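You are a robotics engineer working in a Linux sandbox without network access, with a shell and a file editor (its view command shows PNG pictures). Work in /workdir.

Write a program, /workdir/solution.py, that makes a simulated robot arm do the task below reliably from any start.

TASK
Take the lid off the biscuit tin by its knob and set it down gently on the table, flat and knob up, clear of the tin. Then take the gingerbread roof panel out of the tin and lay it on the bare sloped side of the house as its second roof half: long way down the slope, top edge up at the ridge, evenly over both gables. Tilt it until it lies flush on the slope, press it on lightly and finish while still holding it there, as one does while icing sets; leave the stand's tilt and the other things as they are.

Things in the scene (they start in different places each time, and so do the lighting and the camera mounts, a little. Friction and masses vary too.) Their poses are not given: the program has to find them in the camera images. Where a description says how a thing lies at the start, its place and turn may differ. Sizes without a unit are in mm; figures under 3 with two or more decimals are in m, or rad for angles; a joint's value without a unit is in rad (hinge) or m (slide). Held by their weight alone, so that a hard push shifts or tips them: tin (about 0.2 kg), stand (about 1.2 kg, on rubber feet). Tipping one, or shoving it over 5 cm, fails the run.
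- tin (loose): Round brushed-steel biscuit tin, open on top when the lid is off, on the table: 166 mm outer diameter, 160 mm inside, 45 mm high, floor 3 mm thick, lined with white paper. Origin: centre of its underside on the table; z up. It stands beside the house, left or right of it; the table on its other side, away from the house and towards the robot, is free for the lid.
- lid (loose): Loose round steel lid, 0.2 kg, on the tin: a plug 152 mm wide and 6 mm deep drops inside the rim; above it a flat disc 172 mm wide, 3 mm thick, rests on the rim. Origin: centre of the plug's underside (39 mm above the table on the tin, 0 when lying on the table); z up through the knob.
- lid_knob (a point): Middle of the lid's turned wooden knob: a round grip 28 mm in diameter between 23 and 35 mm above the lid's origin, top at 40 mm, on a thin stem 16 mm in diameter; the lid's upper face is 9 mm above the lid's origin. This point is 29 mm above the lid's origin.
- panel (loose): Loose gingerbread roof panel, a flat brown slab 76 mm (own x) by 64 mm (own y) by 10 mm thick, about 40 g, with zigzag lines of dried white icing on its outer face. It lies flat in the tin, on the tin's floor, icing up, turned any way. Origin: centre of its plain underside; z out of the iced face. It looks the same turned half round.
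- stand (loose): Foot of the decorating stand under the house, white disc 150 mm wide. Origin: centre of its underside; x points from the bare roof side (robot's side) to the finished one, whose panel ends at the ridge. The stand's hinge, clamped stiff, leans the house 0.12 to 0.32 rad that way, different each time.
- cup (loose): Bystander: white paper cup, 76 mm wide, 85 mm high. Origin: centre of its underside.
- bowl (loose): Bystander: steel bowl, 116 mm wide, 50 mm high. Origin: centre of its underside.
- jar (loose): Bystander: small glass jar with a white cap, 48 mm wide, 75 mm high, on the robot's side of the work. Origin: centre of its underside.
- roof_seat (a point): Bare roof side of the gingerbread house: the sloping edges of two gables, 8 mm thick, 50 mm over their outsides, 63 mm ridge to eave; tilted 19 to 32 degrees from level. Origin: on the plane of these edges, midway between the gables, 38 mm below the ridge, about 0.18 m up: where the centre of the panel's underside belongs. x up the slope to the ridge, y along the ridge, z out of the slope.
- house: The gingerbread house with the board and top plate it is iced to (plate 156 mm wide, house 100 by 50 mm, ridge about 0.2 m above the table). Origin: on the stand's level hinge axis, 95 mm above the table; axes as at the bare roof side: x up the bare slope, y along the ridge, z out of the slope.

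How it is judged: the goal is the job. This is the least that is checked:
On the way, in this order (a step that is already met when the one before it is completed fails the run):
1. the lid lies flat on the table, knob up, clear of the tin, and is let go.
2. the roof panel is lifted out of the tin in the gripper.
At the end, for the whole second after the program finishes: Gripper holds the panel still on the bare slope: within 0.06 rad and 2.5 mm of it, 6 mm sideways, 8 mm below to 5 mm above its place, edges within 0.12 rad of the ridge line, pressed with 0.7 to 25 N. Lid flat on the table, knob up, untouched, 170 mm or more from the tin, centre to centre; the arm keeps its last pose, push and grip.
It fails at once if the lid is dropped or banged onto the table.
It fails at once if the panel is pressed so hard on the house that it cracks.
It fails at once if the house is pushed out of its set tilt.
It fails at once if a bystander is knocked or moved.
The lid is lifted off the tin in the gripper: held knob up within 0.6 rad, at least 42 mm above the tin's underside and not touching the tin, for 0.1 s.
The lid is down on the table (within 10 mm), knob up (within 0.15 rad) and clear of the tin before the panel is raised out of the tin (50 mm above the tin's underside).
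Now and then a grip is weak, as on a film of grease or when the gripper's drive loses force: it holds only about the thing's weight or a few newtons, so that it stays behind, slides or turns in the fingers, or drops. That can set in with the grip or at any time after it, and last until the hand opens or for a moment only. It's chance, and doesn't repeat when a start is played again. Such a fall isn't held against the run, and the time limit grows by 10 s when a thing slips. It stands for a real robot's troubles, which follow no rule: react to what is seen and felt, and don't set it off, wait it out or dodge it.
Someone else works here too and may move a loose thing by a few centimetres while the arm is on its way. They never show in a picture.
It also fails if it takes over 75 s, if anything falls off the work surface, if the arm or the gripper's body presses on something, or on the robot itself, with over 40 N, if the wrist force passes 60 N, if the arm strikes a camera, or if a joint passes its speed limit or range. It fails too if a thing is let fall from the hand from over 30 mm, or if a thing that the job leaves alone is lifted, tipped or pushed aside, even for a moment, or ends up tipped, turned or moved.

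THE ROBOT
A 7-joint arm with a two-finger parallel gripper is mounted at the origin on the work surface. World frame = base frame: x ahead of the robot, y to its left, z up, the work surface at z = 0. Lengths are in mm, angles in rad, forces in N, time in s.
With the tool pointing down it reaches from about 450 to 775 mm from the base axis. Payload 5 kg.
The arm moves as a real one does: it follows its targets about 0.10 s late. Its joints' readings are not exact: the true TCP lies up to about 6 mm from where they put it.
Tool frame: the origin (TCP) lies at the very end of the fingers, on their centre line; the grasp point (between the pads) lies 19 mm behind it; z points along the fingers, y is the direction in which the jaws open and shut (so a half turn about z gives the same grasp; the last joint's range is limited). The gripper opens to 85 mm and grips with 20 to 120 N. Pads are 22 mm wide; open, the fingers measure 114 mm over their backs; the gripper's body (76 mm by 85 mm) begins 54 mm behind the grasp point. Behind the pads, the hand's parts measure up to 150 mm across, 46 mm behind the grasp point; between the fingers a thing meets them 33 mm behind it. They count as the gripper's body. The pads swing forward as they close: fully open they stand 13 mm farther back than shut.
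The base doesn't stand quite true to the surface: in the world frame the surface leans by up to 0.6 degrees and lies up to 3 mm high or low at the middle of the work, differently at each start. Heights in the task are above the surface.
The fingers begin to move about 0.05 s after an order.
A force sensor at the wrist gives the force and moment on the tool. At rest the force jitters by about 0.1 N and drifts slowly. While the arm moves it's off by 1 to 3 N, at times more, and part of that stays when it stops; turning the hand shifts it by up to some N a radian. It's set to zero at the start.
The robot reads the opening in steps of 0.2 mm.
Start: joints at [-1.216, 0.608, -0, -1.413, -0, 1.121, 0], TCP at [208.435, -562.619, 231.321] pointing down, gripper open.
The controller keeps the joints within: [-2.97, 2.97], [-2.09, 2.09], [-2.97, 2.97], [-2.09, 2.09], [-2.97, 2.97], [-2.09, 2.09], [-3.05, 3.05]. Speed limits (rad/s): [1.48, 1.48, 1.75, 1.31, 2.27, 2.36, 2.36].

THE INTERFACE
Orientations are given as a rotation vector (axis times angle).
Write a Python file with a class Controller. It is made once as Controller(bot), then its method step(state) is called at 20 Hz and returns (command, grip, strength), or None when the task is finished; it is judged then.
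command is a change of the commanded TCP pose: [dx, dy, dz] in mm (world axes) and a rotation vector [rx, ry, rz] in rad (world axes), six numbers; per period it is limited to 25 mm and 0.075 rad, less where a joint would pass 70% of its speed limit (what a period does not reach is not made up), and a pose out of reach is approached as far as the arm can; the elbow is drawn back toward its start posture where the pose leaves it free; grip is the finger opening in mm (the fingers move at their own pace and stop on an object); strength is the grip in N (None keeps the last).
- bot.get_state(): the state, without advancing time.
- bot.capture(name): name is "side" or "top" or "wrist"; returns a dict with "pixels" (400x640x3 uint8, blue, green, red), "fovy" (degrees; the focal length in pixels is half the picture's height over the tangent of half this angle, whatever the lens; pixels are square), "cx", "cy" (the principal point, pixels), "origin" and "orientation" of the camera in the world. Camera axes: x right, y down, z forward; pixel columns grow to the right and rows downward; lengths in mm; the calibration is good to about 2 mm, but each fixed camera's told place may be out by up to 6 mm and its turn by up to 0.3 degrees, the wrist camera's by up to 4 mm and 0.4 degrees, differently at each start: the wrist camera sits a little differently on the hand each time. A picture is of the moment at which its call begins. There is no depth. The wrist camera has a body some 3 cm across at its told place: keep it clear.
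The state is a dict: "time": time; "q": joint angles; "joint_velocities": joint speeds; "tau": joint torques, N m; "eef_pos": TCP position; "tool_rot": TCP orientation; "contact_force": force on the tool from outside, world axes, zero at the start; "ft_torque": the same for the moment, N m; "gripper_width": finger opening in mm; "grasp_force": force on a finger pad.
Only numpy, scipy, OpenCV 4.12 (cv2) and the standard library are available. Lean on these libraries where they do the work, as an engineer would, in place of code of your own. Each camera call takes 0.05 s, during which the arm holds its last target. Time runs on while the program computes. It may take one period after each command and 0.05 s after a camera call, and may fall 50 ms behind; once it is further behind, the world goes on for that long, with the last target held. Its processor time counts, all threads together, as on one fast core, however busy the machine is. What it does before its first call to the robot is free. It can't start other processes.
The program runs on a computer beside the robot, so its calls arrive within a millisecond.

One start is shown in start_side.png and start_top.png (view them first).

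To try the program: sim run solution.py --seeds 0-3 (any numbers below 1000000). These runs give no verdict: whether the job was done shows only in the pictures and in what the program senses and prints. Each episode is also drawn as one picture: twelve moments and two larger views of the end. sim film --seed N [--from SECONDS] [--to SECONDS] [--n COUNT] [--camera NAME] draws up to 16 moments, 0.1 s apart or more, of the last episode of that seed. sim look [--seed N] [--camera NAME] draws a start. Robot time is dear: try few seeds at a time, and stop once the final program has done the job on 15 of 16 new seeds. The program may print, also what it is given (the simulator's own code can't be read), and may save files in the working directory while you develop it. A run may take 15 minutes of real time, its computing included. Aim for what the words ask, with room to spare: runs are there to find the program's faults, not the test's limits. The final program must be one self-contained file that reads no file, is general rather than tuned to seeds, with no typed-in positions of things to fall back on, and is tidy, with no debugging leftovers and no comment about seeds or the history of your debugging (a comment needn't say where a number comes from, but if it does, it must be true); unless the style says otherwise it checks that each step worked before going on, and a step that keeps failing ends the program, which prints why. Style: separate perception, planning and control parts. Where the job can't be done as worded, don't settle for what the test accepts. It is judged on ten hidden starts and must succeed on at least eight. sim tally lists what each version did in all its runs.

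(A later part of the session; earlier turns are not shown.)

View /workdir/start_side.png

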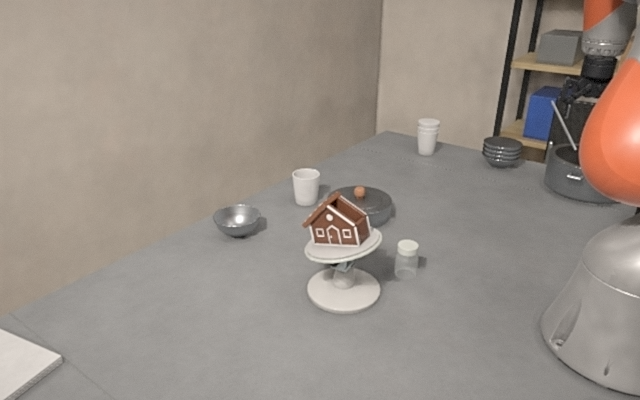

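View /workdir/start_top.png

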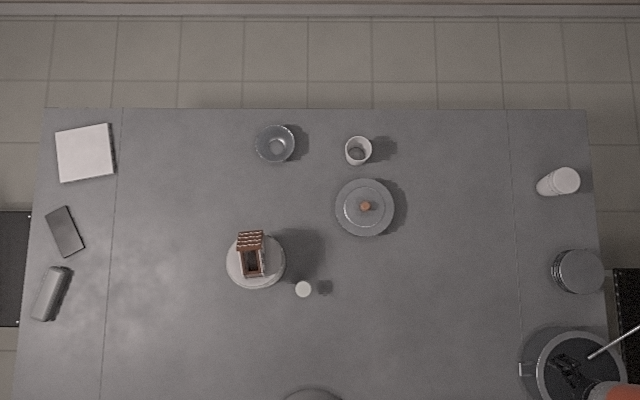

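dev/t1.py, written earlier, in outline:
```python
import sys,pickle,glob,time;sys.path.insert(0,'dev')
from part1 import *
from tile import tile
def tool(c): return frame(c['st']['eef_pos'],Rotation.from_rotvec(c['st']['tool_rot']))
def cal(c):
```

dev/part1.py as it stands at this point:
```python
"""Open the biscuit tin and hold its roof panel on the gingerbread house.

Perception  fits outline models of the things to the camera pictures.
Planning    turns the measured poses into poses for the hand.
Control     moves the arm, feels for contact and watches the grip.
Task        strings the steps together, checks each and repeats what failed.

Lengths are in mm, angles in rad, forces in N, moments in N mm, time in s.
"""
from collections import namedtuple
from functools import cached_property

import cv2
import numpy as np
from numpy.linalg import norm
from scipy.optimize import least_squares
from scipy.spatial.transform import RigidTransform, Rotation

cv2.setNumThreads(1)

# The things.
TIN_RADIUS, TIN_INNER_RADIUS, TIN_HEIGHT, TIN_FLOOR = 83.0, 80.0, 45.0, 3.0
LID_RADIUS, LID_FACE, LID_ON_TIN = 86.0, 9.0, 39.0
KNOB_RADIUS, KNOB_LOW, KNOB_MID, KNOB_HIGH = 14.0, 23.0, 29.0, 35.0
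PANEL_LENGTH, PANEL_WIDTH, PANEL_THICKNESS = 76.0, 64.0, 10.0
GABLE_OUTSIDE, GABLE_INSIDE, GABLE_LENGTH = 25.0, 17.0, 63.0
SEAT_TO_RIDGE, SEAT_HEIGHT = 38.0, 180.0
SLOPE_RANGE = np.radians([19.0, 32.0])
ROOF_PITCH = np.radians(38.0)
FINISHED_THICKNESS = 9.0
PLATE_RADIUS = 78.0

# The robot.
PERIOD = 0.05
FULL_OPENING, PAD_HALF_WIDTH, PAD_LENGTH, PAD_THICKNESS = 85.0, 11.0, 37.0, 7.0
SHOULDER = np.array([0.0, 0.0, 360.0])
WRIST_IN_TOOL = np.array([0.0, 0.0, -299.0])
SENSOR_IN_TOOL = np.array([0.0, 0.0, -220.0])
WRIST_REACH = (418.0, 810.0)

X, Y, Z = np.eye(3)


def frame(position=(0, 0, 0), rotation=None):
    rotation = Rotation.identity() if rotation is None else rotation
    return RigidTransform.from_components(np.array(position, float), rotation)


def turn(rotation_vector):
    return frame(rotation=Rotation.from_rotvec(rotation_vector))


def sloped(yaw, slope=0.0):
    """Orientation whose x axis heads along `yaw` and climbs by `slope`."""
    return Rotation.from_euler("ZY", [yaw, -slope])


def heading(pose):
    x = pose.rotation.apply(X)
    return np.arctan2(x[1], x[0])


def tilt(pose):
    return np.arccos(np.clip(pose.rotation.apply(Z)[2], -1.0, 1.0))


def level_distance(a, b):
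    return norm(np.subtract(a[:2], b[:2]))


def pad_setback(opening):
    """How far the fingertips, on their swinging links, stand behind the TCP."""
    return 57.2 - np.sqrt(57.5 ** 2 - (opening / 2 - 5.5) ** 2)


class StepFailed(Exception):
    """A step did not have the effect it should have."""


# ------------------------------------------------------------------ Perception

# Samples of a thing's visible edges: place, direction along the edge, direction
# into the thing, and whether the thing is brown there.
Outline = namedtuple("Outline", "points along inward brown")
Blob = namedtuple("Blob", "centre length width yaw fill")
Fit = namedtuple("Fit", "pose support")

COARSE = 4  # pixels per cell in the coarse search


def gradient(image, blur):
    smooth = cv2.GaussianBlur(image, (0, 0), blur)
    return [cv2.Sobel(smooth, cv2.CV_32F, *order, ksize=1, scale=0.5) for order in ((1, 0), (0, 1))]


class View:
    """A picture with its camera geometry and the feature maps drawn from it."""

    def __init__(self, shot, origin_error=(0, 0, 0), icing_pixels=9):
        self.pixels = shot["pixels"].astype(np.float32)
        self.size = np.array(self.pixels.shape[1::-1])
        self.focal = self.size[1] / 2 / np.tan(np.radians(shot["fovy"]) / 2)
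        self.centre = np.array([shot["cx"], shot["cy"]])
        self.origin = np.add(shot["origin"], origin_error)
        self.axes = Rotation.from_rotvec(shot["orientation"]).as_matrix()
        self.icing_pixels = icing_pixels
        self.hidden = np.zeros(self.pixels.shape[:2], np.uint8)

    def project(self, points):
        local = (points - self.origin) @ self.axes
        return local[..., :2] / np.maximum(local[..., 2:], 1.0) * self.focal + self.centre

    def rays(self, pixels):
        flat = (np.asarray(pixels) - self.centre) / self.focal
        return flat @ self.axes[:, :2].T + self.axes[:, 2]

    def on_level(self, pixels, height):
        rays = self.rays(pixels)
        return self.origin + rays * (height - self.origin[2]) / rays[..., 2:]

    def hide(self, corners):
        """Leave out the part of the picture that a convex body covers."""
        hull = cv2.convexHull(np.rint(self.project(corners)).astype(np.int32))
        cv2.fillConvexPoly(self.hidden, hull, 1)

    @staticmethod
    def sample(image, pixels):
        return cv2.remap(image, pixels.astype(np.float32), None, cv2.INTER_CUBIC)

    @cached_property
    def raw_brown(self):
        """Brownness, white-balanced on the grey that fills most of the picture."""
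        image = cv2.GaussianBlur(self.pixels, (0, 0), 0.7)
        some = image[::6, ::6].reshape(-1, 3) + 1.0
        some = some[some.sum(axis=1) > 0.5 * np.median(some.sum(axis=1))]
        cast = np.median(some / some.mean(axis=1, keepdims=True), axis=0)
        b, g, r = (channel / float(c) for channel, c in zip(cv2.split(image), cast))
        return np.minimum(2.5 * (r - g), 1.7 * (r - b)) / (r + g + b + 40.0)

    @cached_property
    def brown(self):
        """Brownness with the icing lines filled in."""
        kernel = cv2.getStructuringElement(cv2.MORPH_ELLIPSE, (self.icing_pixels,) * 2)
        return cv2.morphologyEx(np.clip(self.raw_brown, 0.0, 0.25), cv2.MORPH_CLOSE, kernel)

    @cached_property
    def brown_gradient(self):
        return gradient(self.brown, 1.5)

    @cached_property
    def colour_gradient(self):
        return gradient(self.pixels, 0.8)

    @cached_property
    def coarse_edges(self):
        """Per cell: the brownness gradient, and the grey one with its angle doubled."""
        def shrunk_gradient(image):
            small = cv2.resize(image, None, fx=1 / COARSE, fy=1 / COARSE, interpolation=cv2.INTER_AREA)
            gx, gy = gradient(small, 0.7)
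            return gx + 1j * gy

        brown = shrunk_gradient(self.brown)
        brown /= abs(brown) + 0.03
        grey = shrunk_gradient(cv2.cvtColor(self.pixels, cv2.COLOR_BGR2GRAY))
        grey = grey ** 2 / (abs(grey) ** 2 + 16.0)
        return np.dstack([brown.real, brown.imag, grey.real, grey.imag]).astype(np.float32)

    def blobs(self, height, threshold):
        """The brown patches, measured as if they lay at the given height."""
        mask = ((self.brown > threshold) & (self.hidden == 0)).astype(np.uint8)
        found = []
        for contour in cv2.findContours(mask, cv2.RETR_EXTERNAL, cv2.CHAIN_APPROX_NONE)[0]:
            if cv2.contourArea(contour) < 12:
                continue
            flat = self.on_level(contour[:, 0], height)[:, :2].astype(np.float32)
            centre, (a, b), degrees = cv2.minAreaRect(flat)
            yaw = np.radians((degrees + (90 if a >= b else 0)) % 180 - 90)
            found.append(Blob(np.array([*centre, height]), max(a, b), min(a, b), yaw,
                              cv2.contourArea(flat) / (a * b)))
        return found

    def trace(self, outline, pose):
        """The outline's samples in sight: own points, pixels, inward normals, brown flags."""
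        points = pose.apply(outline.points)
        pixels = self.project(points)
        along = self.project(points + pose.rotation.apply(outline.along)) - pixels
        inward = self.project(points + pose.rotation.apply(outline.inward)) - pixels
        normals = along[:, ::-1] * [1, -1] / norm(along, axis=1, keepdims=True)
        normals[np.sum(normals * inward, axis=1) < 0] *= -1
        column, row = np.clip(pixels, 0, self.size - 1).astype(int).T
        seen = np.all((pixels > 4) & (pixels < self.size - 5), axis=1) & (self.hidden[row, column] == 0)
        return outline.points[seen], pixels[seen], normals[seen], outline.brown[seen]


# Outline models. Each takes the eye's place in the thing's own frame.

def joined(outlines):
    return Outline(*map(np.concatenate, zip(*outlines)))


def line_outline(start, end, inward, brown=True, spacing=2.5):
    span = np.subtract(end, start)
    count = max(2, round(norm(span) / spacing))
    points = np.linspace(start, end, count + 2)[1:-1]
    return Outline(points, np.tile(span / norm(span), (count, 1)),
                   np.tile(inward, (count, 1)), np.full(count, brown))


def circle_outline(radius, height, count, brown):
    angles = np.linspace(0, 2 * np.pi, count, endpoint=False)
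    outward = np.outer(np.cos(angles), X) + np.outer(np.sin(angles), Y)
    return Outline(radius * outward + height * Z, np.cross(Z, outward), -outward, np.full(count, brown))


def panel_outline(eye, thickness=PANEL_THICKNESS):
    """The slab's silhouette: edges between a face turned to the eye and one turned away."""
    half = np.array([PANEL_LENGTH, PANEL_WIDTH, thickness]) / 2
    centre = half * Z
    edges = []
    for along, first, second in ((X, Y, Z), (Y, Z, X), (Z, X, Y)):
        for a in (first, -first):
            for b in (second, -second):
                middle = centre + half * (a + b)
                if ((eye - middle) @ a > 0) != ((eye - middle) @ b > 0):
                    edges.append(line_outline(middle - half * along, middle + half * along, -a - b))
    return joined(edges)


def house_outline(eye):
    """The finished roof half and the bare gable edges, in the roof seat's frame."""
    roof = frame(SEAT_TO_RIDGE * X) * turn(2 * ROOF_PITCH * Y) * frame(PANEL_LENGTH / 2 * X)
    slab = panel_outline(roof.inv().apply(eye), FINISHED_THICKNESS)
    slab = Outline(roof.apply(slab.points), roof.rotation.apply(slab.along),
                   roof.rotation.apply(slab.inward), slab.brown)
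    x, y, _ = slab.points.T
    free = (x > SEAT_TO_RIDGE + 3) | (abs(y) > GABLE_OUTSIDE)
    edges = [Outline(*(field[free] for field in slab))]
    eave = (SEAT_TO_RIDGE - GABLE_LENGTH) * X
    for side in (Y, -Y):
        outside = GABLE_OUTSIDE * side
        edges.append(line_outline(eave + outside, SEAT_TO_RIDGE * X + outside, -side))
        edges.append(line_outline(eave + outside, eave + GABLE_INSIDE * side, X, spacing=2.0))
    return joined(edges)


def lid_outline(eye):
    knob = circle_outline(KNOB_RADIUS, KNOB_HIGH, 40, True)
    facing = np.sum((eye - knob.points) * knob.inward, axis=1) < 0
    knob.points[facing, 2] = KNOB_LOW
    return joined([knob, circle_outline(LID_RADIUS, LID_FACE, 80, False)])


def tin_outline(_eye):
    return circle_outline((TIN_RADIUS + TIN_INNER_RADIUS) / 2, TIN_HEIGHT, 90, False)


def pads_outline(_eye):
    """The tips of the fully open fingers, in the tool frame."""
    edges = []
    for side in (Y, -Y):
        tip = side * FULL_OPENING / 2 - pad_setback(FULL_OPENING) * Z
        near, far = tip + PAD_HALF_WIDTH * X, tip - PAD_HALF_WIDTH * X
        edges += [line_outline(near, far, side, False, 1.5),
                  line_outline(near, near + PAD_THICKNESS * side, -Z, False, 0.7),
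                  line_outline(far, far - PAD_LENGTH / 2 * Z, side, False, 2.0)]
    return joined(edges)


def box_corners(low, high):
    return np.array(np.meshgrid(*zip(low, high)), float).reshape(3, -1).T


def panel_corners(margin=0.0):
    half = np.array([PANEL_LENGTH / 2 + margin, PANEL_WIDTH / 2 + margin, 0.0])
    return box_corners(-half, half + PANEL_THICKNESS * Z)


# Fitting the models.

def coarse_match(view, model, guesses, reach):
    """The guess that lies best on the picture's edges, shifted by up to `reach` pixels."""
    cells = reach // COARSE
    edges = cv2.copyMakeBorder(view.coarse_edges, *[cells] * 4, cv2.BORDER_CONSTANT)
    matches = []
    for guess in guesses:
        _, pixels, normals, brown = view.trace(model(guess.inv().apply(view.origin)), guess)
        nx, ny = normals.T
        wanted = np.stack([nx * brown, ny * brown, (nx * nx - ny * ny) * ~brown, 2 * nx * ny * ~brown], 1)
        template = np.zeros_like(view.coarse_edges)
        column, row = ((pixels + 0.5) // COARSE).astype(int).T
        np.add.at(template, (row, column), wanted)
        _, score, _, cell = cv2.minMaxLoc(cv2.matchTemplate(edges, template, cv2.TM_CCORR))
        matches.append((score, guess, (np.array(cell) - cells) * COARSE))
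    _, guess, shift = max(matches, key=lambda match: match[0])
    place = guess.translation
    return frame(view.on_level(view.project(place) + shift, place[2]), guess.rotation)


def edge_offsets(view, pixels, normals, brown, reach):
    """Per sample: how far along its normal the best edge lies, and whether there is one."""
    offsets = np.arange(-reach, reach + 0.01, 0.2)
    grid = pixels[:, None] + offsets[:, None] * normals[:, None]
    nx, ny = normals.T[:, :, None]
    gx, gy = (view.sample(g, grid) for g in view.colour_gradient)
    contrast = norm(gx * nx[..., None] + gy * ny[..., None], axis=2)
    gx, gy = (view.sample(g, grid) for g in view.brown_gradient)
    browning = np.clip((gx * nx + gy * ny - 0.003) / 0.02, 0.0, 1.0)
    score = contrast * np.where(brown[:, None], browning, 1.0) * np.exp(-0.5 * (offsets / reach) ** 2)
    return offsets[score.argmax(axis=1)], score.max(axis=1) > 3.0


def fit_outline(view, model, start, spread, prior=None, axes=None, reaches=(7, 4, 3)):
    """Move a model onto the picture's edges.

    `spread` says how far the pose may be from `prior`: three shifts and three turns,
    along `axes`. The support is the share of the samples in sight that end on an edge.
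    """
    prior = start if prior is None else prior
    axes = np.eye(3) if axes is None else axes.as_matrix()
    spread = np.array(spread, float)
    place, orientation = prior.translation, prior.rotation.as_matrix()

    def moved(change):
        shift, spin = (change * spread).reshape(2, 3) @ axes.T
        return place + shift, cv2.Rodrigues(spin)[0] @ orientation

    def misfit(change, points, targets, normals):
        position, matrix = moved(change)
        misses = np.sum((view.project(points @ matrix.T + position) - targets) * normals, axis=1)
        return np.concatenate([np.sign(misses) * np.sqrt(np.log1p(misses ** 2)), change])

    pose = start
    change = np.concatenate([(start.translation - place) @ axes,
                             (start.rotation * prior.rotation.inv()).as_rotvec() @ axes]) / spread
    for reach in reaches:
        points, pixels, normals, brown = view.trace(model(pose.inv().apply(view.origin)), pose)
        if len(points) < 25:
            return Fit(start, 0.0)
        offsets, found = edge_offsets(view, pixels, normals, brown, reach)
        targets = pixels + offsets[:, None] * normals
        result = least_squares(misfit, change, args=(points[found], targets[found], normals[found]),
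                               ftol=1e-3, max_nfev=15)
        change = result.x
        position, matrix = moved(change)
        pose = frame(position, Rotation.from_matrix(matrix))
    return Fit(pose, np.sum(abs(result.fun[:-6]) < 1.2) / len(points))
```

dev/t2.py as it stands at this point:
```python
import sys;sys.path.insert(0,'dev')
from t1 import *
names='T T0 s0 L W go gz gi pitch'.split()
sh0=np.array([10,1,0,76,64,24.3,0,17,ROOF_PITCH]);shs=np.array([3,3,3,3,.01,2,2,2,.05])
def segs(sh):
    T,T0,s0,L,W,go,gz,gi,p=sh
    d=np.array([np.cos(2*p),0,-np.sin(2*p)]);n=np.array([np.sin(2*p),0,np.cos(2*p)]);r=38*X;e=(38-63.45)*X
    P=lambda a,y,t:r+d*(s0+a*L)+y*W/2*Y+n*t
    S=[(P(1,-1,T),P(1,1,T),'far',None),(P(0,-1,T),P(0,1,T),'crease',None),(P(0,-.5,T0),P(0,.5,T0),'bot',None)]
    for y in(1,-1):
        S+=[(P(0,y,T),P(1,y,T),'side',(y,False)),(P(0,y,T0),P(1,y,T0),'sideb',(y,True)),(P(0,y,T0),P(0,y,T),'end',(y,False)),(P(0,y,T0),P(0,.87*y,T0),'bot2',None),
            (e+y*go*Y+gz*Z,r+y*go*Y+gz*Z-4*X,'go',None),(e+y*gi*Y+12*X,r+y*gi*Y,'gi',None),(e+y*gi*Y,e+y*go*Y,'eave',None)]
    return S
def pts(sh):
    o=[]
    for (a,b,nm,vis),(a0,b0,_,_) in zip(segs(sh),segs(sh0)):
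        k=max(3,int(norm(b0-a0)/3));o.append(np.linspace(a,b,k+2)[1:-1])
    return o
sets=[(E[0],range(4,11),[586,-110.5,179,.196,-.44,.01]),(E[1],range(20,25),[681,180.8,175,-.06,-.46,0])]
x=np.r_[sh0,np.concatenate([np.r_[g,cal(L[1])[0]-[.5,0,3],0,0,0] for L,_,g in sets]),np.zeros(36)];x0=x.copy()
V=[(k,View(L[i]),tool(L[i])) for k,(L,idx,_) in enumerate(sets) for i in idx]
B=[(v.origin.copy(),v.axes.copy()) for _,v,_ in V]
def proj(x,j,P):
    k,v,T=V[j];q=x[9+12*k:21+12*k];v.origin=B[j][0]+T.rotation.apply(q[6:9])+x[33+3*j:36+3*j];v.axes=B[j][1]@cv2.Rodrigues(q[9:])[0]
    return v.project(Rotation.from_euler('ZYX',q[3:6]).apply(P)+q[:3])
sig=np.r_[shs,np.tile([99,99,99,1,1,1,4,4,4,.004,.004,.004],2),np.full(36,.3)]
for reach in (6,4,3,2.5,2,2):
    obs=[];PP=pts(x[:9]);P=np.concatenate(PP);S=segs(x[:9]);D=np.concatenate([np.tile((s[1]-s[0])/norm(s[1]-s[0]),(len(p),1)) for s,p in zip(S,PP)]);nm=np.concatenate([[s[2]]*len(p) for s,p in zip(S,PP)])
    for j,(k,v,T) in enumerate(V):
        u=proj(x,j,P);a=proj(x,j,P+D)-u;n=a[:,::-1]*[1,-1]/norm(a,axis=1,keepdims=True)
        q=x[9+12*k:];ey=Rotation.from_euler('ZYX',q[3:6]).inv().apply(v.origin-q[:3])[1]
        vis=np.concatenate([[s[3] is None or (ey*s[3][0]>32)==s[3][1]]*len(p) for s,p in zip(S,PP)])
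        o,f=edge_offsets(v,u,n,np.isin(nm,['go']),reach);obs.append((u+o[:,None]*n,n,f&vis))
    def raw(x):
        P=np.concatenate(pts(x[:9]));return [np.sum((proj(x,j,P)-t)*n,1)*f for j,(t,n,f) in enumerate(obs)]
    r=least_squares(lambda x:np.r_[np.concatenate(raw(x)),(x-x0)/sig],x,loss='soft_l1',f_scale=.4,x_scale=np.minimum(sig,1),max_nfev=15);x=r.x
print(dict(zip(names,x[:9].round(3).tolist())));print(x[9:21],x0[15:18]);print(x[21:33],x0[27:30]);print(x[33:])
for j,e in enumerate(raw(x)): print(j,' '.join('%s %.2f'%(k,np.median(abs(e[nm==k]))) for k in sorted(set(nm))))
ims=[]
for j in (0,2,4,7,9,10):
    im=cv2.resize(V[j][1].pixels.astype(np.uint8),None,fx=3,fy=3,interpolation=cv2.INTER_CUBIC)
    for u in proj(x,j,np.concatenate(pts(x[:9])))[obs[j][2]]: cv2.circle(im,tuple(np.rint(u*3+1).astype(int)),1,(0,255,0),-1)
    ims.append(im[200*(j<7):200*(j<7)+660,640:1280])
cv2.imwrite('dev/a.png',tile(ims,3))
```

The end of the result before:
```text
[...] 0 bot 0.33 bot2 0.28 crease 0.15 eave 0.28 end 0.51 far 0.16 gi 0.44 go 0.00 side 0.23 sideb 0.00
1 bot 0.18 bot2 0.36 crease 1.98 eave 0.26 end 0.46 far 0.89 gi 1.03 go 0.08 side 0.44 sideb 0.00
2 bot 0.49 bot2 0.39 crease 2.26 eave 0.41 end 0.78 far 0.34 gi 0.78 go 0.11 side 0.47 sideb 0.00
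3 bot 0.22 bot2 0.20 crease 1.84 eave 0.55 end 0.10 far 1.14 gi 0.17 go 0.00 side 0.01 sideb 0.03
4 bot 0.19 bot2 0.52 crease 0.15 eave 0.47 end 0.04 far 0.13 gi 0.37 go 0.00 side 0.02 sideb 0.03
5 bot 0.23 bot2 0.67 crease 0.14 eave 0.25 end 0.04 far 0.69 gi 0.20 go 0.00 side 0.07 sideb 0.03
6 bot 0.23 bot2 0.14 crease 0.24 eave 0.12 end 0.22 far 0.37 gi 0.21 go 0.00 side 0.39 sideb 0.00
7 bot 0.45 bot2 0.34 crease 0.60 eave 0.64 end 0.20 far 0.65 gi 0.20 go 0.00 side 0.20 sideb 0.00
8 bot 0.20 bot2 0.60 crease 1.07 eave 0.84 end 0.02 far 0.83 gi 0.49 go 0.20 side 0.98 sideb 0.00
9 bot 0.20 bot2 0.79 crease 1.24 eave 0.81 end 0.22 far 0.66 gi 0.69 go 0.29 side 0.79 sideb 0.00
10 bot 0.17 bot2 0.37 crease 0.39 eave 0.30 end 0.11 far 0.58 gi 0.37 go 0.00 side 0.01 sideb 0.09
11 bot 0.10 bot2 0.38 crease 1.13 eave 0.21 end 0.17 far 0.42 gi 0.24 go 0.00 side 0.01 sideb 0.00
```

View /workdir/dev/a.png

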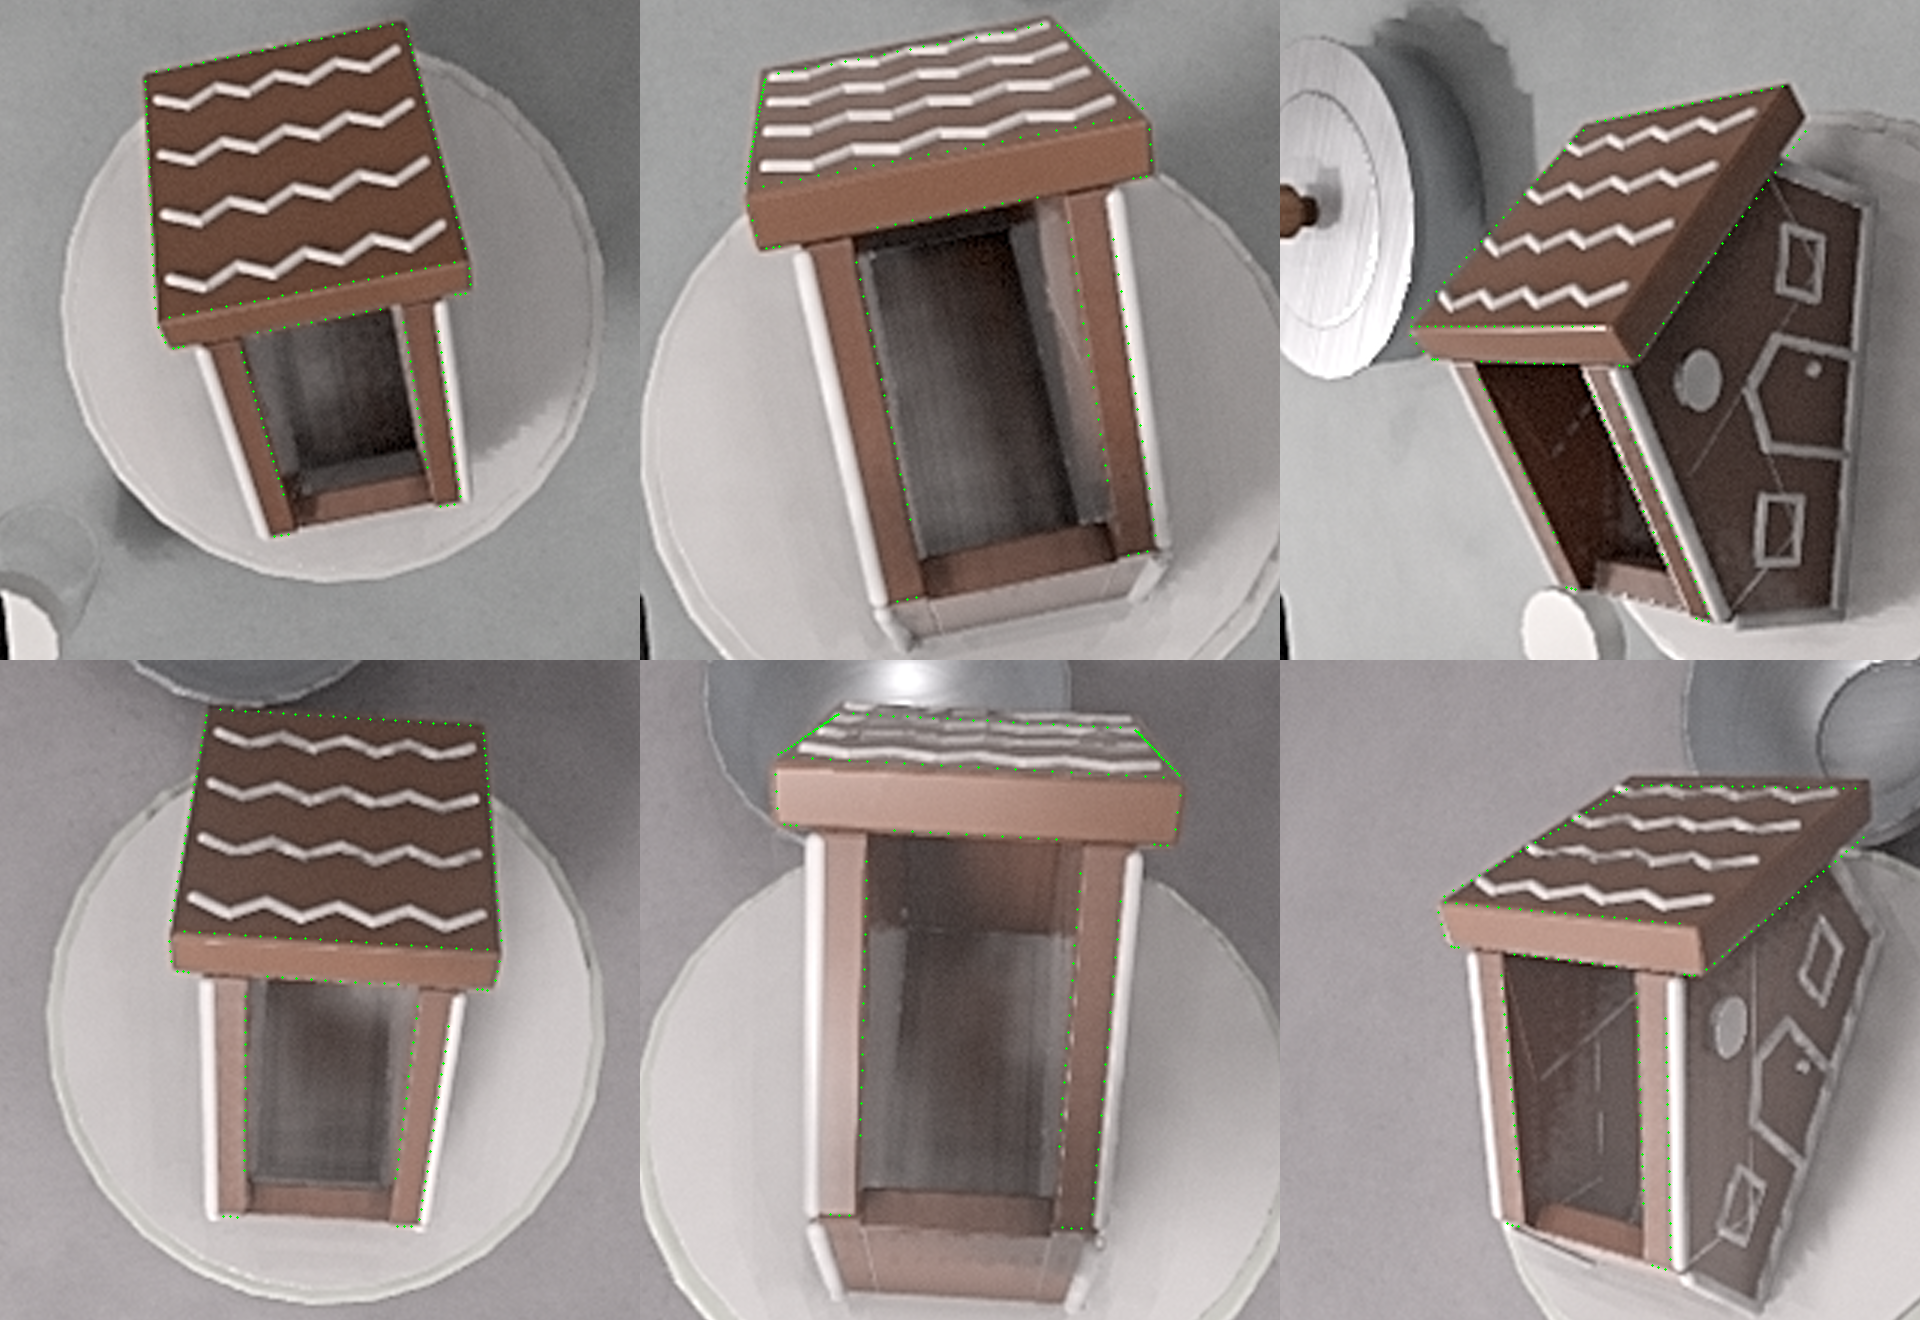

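```bash
cd /workdir; cat > dev/t3.py <<'E'
import sys;sys.path.insert(0,'dev')
from t1 import *
def rect(v,P,z):
    y,x=np.meshgrid(np.arange(40,-40,-.125),np.arange(45,-45,-.125))
    u=v.project(P.apply(np.stack([x,y,x*0+z],-1).reshape(-1,3))).reshape(*x.shape,2)
    im=v.sample(v.pixels,u);g=im[...,0]
    for x0 in (27,9,-9,-27):
        ys=np.arange(-25,25.1,.5);xs=[]
        for yy in ys:
            col=cv2.GaussianBlur(g,(0,0),3)[:,int((40-yy)*8)];m=abs(x[:,0]-x0)<7.5;xs.append(x[m,0][col[m].argmax()])
        r=min((least_squares(lambda p:p[0]+p[1]*2/np.pi*np.arcsin(np.sin(np.pi*(ys-p[3])/p[2]))-xs,[x0,a,8,0]) for a in(2,-2)),key=lambda r:r.cost);print(r.x,r.fun.std())
    print()
    im=im.clip(0,255).astype(np.uint8);cv2.rectangle(im,(64,56),(576,664),(0,255,0));return im
ims=[]
L=E[1];off=cal(L[1])[0]-[.5,0,3];c=L[14];v=View(c,tool(c).rotation.apply(off));b=max(v.blobs(13,.1),key=lambda b:b.width)
f=fit_outline(v,panel_outline,frame(b.centre-10*Z,sloped(b.yaw)),[30,30,10,.005,.005,.2]);print(f.pose.translation);ims.append(rect(v,f.pose,10.3))
for L,i,g in((E[0],10,[590,-100,180]),(E[1],20,[670,180,180])):
    off=cal(L[1])[0]-[.5,0,3];c=L[i];v=View(c,tool(c).rotation.apply(off))
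    s=coarse_match(v,house_outline,[frame(g,sloped(y,t)) for y in np.arange(-.2,.31,.1) for t in (.36,.45,.53)],60)
    f=fit_outline(v,house_outline,s,[30,30,8,.01,.1,.2],axes=sloped(heading(s)))
    ims.append(rect(v,f.pose*frame(38*X)*turn(2*ROOF_PITCH*Y)*frame(38*X),9.3))
cv2.imwrite('dev/a.png',tile(ims,3))
E
python3 dev/t3.py
```

View /workdir/dev/a.png

```text
[ 585.51  -248.305    0.138]
[29.177 -1.978  7.104 -3.182] 0.0981114197958334
[10.798 -1.996  7.117 -3.151] 0.056159259975620664
[-7.525 -2.002  7.118 -3.122] 0.06296091896544063
[-25.908  -2.053   7.122  -3.113] 0.06419423422253424

[25.385 -2.032  7.082  4.334] 0.20053903843605647
[ 7.331 -2.009  7.119  4.226] 0.16270107662730274
[-10.837  -2.055   7.146   4.125] 0.18455251232599199
[-29.079   2.042   7.171  -3.143] 0.17719592749122387

[25.819 -1.96   7.124  3.75 ] 0.24007905752475306
[ 7.746 -1.97   7.123  3.662] 0.24787227657161093
[-10.435  -1.897   7.162   3.663] 0.24213934874994045
[-28.921  -2.116   7.144   3.687] 0.1760037690346531
```

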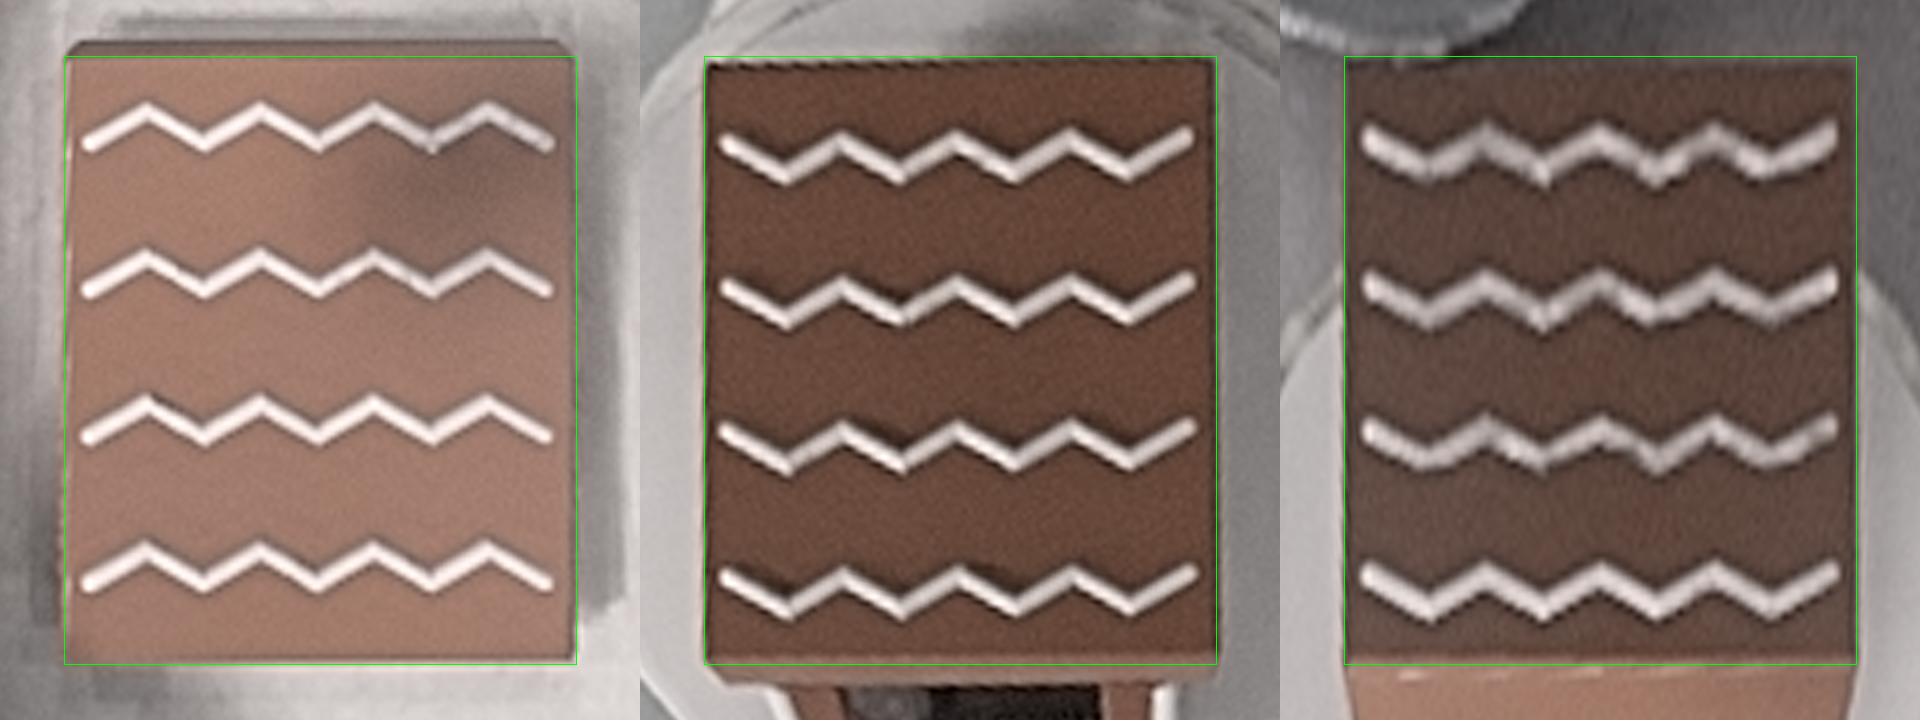

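```bash
cd /workdir; python3 - <<'E'
s=open('dev/part1.py').read()
def rep(a,b,n=1):
    global s
    assert a in s,a
    s=s.replace(a,b)
rep('''# into the thing, and whether the thing is brown there.
Outline = namedtuple("Outline", "points along inward brown")''','''# into the thing, and the kind of edge.
Outline = namedtuple("Outline", "points along inward kind")
BROWN_EDGE, PLAIN_EDGE, ICING_LINE = range(3)''')
rep('''FINISHED_THICKNESS = 9.0
''','''BEVEL = 0.5  # rounded edges make a slab look smaller by this much all round
ICING_ROWS, ICING_HALF_WIDTH, ICING_STROKES, ICING_SWING = (-27.0, -9.0, 9.0, 27.0), 28.0, 8, 4.0
ICING_HEIGHT = 10.3
''')
rep('''    @cached_property
    def brown_gradient''','''    @cached_property
    def icing(self):
        """Response to thin white lines."""
        blue = self.pixels[..., 0]
        return np.maximum(cv2.GaussianBlur(blue, (0, 0), 1.4) - cv2.GaussianBlur(blue, (0, 0), 3.5), 0)

    @cached_property
    def brown_gradient''')
rep('''"""Per cell: the brownness gradient, and the grey one with its angle doubled."""
        def shrunk_gradient(image):
            small = cv2.resize(image, None, fx=1 / COARSE, fy=1 / COARSE, interpolation=cv2.INTER_AREA)
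            gx, gy = gradient(small, 0.7)''','''"""Per cell: the brownness gradient, the grey one with its angle doubled, and icing."""
        def shrunk(image):
            return cv2.resize(image, None, fx=1 / COARSE, fy=1 / COARSE, interpolation=cv2.INTER_AREA)

        def shrunk_gradient(image):
            gx, gy = gradient(shrunk(image), 0.7)''')
rep('''        return np.dstack([brown.real, brown.imag, grey.real, grey.imag])''','''        icing = np.minimum(shrunk(self.icing) / 20.0, 1.0)
        return np.dstack([brown.real, brown.imag, grey.real, grey.imag, icing])''')
rep("inward normals, brown flags","inward normals, kinds");rep("outline.brown[seen]","outline.kind[seen]")
rep("brown=True, spacing","kind=BROWN_EDGE, spacing");rep("np.full(count, brown)","np.full(count, kind)");rep("count, brown):","count, kind):")
rep("def panel_outline(eye, thickness=PANEL_THICKNESS):\n    \"\"\"The slab's silhouette: edges between a face turned to the eye and one turned away.","def panel_outline(eye):\n    \"\"\"The slab's silhouette and, unless seen at a glancing angle, its icing.")
rep("np.array([PANEL_LENGTH, PANEL_WIDTH, thickness]) / 2\n    centre = half * Z","np.array([PANEL_LENGTH, PANEL_WIDTH, PANEL_THICKNESS]) / 2 - BEVEL\n    centre = PANEL_THICKNESS / 2 * Z")
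rep('''-a - b))
''','''-a - b))
    if eye[2] > 0.35 * norm(eye):
        across = np.linspace(-ICING_HALF_WIDTH, ICING_HALF_WIDTH, ICING_STROKES + 1)
        for row in ICING_ROWS:
            bends = [(row + ICING_SWING * (i % 2), y, ICING_HEIGHT) for i, y in enumerate(across)]
            edges += [line_outline(a, b, X, ICING_LINE) for a, b in zip(bends, bends[1:])]
''')
rep(", FINISHED_THICKNESS)",")");rep("slab.brown","slab.kind");rep("40, True","40, BROWN_EDGE");rep("0, False)","0, PLAIN_EDGE)");rep(", False, ",", PLAIN_EDGE, ")
rep("normals, brown = view","normals, kind = view");rep("normals, brown, reach","normals, kind, reach")
rep('''        wanted = np.stack([nx * brown, ny * brown, (nx * nx - ny * ny) * ~brown, 2 * nx * ny * ~brown], 1)''','''        brown, plain = kind == BROWN_EDGE, kind == PLAIN_EDGE
        wanted = np.column_stack([nx * brown, ny * brown, (nx * nx - ny * ny) * plain,
                                  2 * nx * ny * plain, kind == ICING_LINE])''')
rep('''    score = contrast * np.where(brown[:, None], browning, 1.0) * np.exp(-0.5 * (offsets / reach) ** 2)''','''    score = np.choose(kind[:, None], [contrast * browning, contrast, 0.5 * view.sample(view.icing, grid)])
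    score *= np.exp(-0.25 * (offsets / reach) ** 2)''')
open('dev/part1.py','w').write(s)

s=open('dev/t2.py').read()
rep("names='T T0 s0 L W go gz gi pitch'","names='T T0 s0 L W go gz gi pitch ih ix sc'")
rep("sh0=np.array([10,1,0,76,64,24.3,0,17,ROOF_PITCH]);shs=np.array([3,3,3,3,.01,2,2,2,.05])","sh0=np.array([10,1,0.5,75,63,24,0,17,ROOF_PITCH,10.8,38,1]);shs=np.array([3,3,3,3,2,2,2,2,.05,2,2,.002])")
rep("T,T0,s0,L,W,go,gz,gi,p=sh","T,T0,s0,L,W,go,gz,gi,p,ih,ix,sc=sh")
rep("    return S\n","""    for row in ICING_ROWS:
        b=[r+d*(ix-sc*(row+4*(i%2)))+n*ih+Y*sc*(i*7-28) for i in range(9)]
        S+=[(a,c,'ice',None) for a,c in zip(b,b[1:])]
    return S
""")
rep("k=max(3,","k=max(2,")
rep("x[9+12*k:21+12*k]","x[12+12*k:24+12*k]");rep("x[33+3*j:36+3*j]","x[36+3*j:39+3*j]");rep("x[:9]","x[:12]");rep("x[9+12*k:]","x[12+12*k:]")
rep("print(x[9:21],x0[15:18]);print(x[21:33],x0[27:30]);print(x[33:])","print(x[12:24],x0[18:21]);print(x[24:36],x0[30:33]);print(x[36:])")
rep("o,f=edge_offsets(v,u,n,np.isin(nm,['go']),reach);","""inw=np.where((nm=='far')[:,None],[-.24,0,.97],-np.sign(P[:,1:2])*Y);n*=np.sign(np.sum(n*(proj(x,j,P+inw)-u),1)+1e-9)[:,None]
        if j in (8,9,1,3): vis&=~np.isin(nm,['ice','far','side'])
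        vis&=nm!='crease'
        o,f=edge_offsets(v,u,n,np.where(nm=='ice',2,np.where(np.isin(nm,['go','far','side','end']),0,1)),reach);""")
rep("[586,-110.5,179,","[585,-110.5,183.5,");rep("[681,180.8,175,","[681,180.8,180,");rep(".004,.004,.004","0.002,.002,.002")
open('dev/t2.py','w').write(s)
E
python3 dev/t2.py; cat > dev/t4.py <<'E'
import sys;sys.path.insert(0,'dev')
from t1 import *
import part1
L=E[1];off=cal(L[1])[0]-[.5,0,3]
def only(k):
    def m(e):
        o=panel_outline(e);return Outline(*(f[o.kind==k] for f in o))
    return m
for i in (19,13,14,18,15,16):
    c=L[i];v=View(c,tool(c).rotation.apply(off));b=max(v.blobs(13,.1),key=lambda b:b.width)
    s=coarse_match(v,panel_outline,[frame(b.centre-10*Z,sloped(b.yaw+k)) for k in (0,np.pi)],20)
    for m in (panel_outline,only(0),only(2)):
        f=fit_outline(v,m,s,[30,30,10,.1,.1,.2]);s=f.pose
        print('panel',i,v.origin[2].round(),f.pose.translation,f.pose.rotation.as_euler('ZYX'),round(f.support,2))
E
python3 dev/t4.py
```

View /workdir/dev/a.png

```text
{'T': 9.61, 'T0': 0.369, 's0': 0.684, 'L': 75.298, 'W': 63.347, 'go': 23.747, 'gz': 0.257, 'gi': 17.048, 'pitch': 0.663, 'ih': 10.731, 'ix': 37.784, 'sc': 1.0}
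[ 584.753 -111.274  185.259    0.184   -0.432    0.006    1.69    -0.573    0.494   -0.001    0.003    0.01 ] [ 1.723 -0.96   0.233]
[676.927 179.846 181.453  -0.063  -0.451  -0.003  -1.487   3.64    0.389  -0.     -0.      0.006] [ 1.13   2.669 -0.173]
[-0.04  -0.061  0.039  0.255 -0.001 -0.094  0.116  0.026  0.258 -0.051 -0.139 -0.299 -0.284 -0.092  0.02   0.533  0.111  0.103 -0.348  0.321 -0.068 -0.078  0.075 -0.09   0.061 -0.003 -0.034  0.056
  0.042 -0.255  0.039 -0.229  0.205 -0.099  0.006  0.267]
0 bot 0.29 bot2 0.41 crease 0.00 eave 0.42 end 0.51 far 0.20 gi 0.90 go 0.00 ice 0.19 side 0.21 sideb 0.00
1 bot 0.17 bot2 0.33 crease 0.00 eave 0.43 end 0.39 far 0.00 gi 1.20 go 0.02 ice 0.00 side 0.00 sideb 0.00
2 bot 0.20 bot2 0.20 crease 0.00 eave 0.30 end 0.51 far 0.39 gi 0.80 go 0.20 ice 0.20 side 0.20 sideb 0.00
3 bot 0.20 bot2 0.40 crease 0.00 eave 0.59 end 0.30 far 0.00 gi 0.00 go 0.00 ice 0.00 side 0.00 sideb 0.10
4 bot 0.40 bot2 0.20 crease 0.00 eave 0.83 end 0.10 far 0.01 gi 0.39 go 0.20 ice 0.20 side 0.00 sideb 0.00
5 bot 0.20 bot2 0.60 crease 0.00 eave 0.10 end 0.11 far 0.01 gi 0.30 go 0.20 ice 0.01 side 0.01 sideb 0.00
6 bot 0.38 bot2 0.18 crease 0.00 eave 0.53 end 0.31 far 0.20 gi 0.21 go 0.01 ice 0.20 side 0.21 sideb 0.00
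7 bot 0.30 bot2 0.50 crease 0.00 eave 0.32 end 0.20 far 0.40 gi 0.50 go 0.19 ice 0.01 side 0.00 sideb 0.00
8 bot 0.32 bot2 0.48 crease 0.00 eave 1.10 end 0.70 far 0.00 gi 0.56 go 0.24 ice 0.00 side 0.00 sideb 0.00
9 bot 0.30 bot2 0.90 crease 0.00 eave 0.80 end 0.61 far 0.00 gi 0.39 go 0.21 ice 0.00 side 0.00 sideb 0.00
10 bot 0.19 bot2 0.31 crease 0.00 eave 0.14 end 0.40 far 0.00 gi 0.21 go 0.21 ice 0.19 side 0.00 sideb 0.01
11 bot 0.00 bot2 0.20 crease 0.00 eave 0.30 end 0.10 far 0.19 gi 0.40 go 0.20 ice 0.19 side 0.00 sideb 0.09
panel 19 413.0 [ 589.446 -250.594    9.322] [ 0.485 -0.045  0.007] 0.97
panel 19 413.0 [ 590.162 -249.466   13.253] [0.475 0.032 0.104] 0.92
panel 19 413.0 [ 587.756 -250.719    3.903] [0.48  0.001 0.049] 1.0
panel 13 260.0 [ 586.115 -247.459    3.278] [0.476 0.002 0.009] 0.95
panel 13 260.0 [ 586.197 -247.513    2.974] [ 0.487  0.096 -0.063] 0.9
panel 13 260.0 [ 585.796 -247.549    2.694] [ 0.48   0.023 -0.002] 1.0
panel 14 203.0 [ 586.577 -247.468    3.874] [ 0.477 -0.004  0.007] 0.99
panel 14 203.0 [ 586.468 -247.684    3.085] [0.474 0.018 0.022] 1.0
panel 14 203.0 [ 586.098 -247.39     3.323] [0.477 0.007 0.014] 1.0
panel 18 209.0 [ 588.787 -251.521    3.896] [ 0.488 -0.013 -0.016] 0.85
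panel 18 209.0 [ 588.843 -251.601    3.757] [ 0.488 -0.013 -0.018] 0.84
panel 18 209.0 [ 588.185 -251.285    3.364] [0.483 0.005 0.013] 0.88
panel 15 151.0 [ 586.584 -247.35     3.698] [0.474 0.    0.018] 0.93
panel 15 151.0 [ 586.639 -247.371    3.461] [0.472 0.006 0.025] 0.87
panel 15 151.0 [ 586.084 -247.581    3.059] [0.474 0.013 0.014] 1.0
panel 16 144.0 [ 586.719 -247.374    4.44 ] [0.477 0.001 0.049] 0.94
panel 16 144.0 [ 586.732 -247.369    4.196] [0.475 0.006 0.056] 0.9
panel 16 144.0 [ 586.193 -247.644    3.76 ] [0.477 0.014 0.046] 1.0
```

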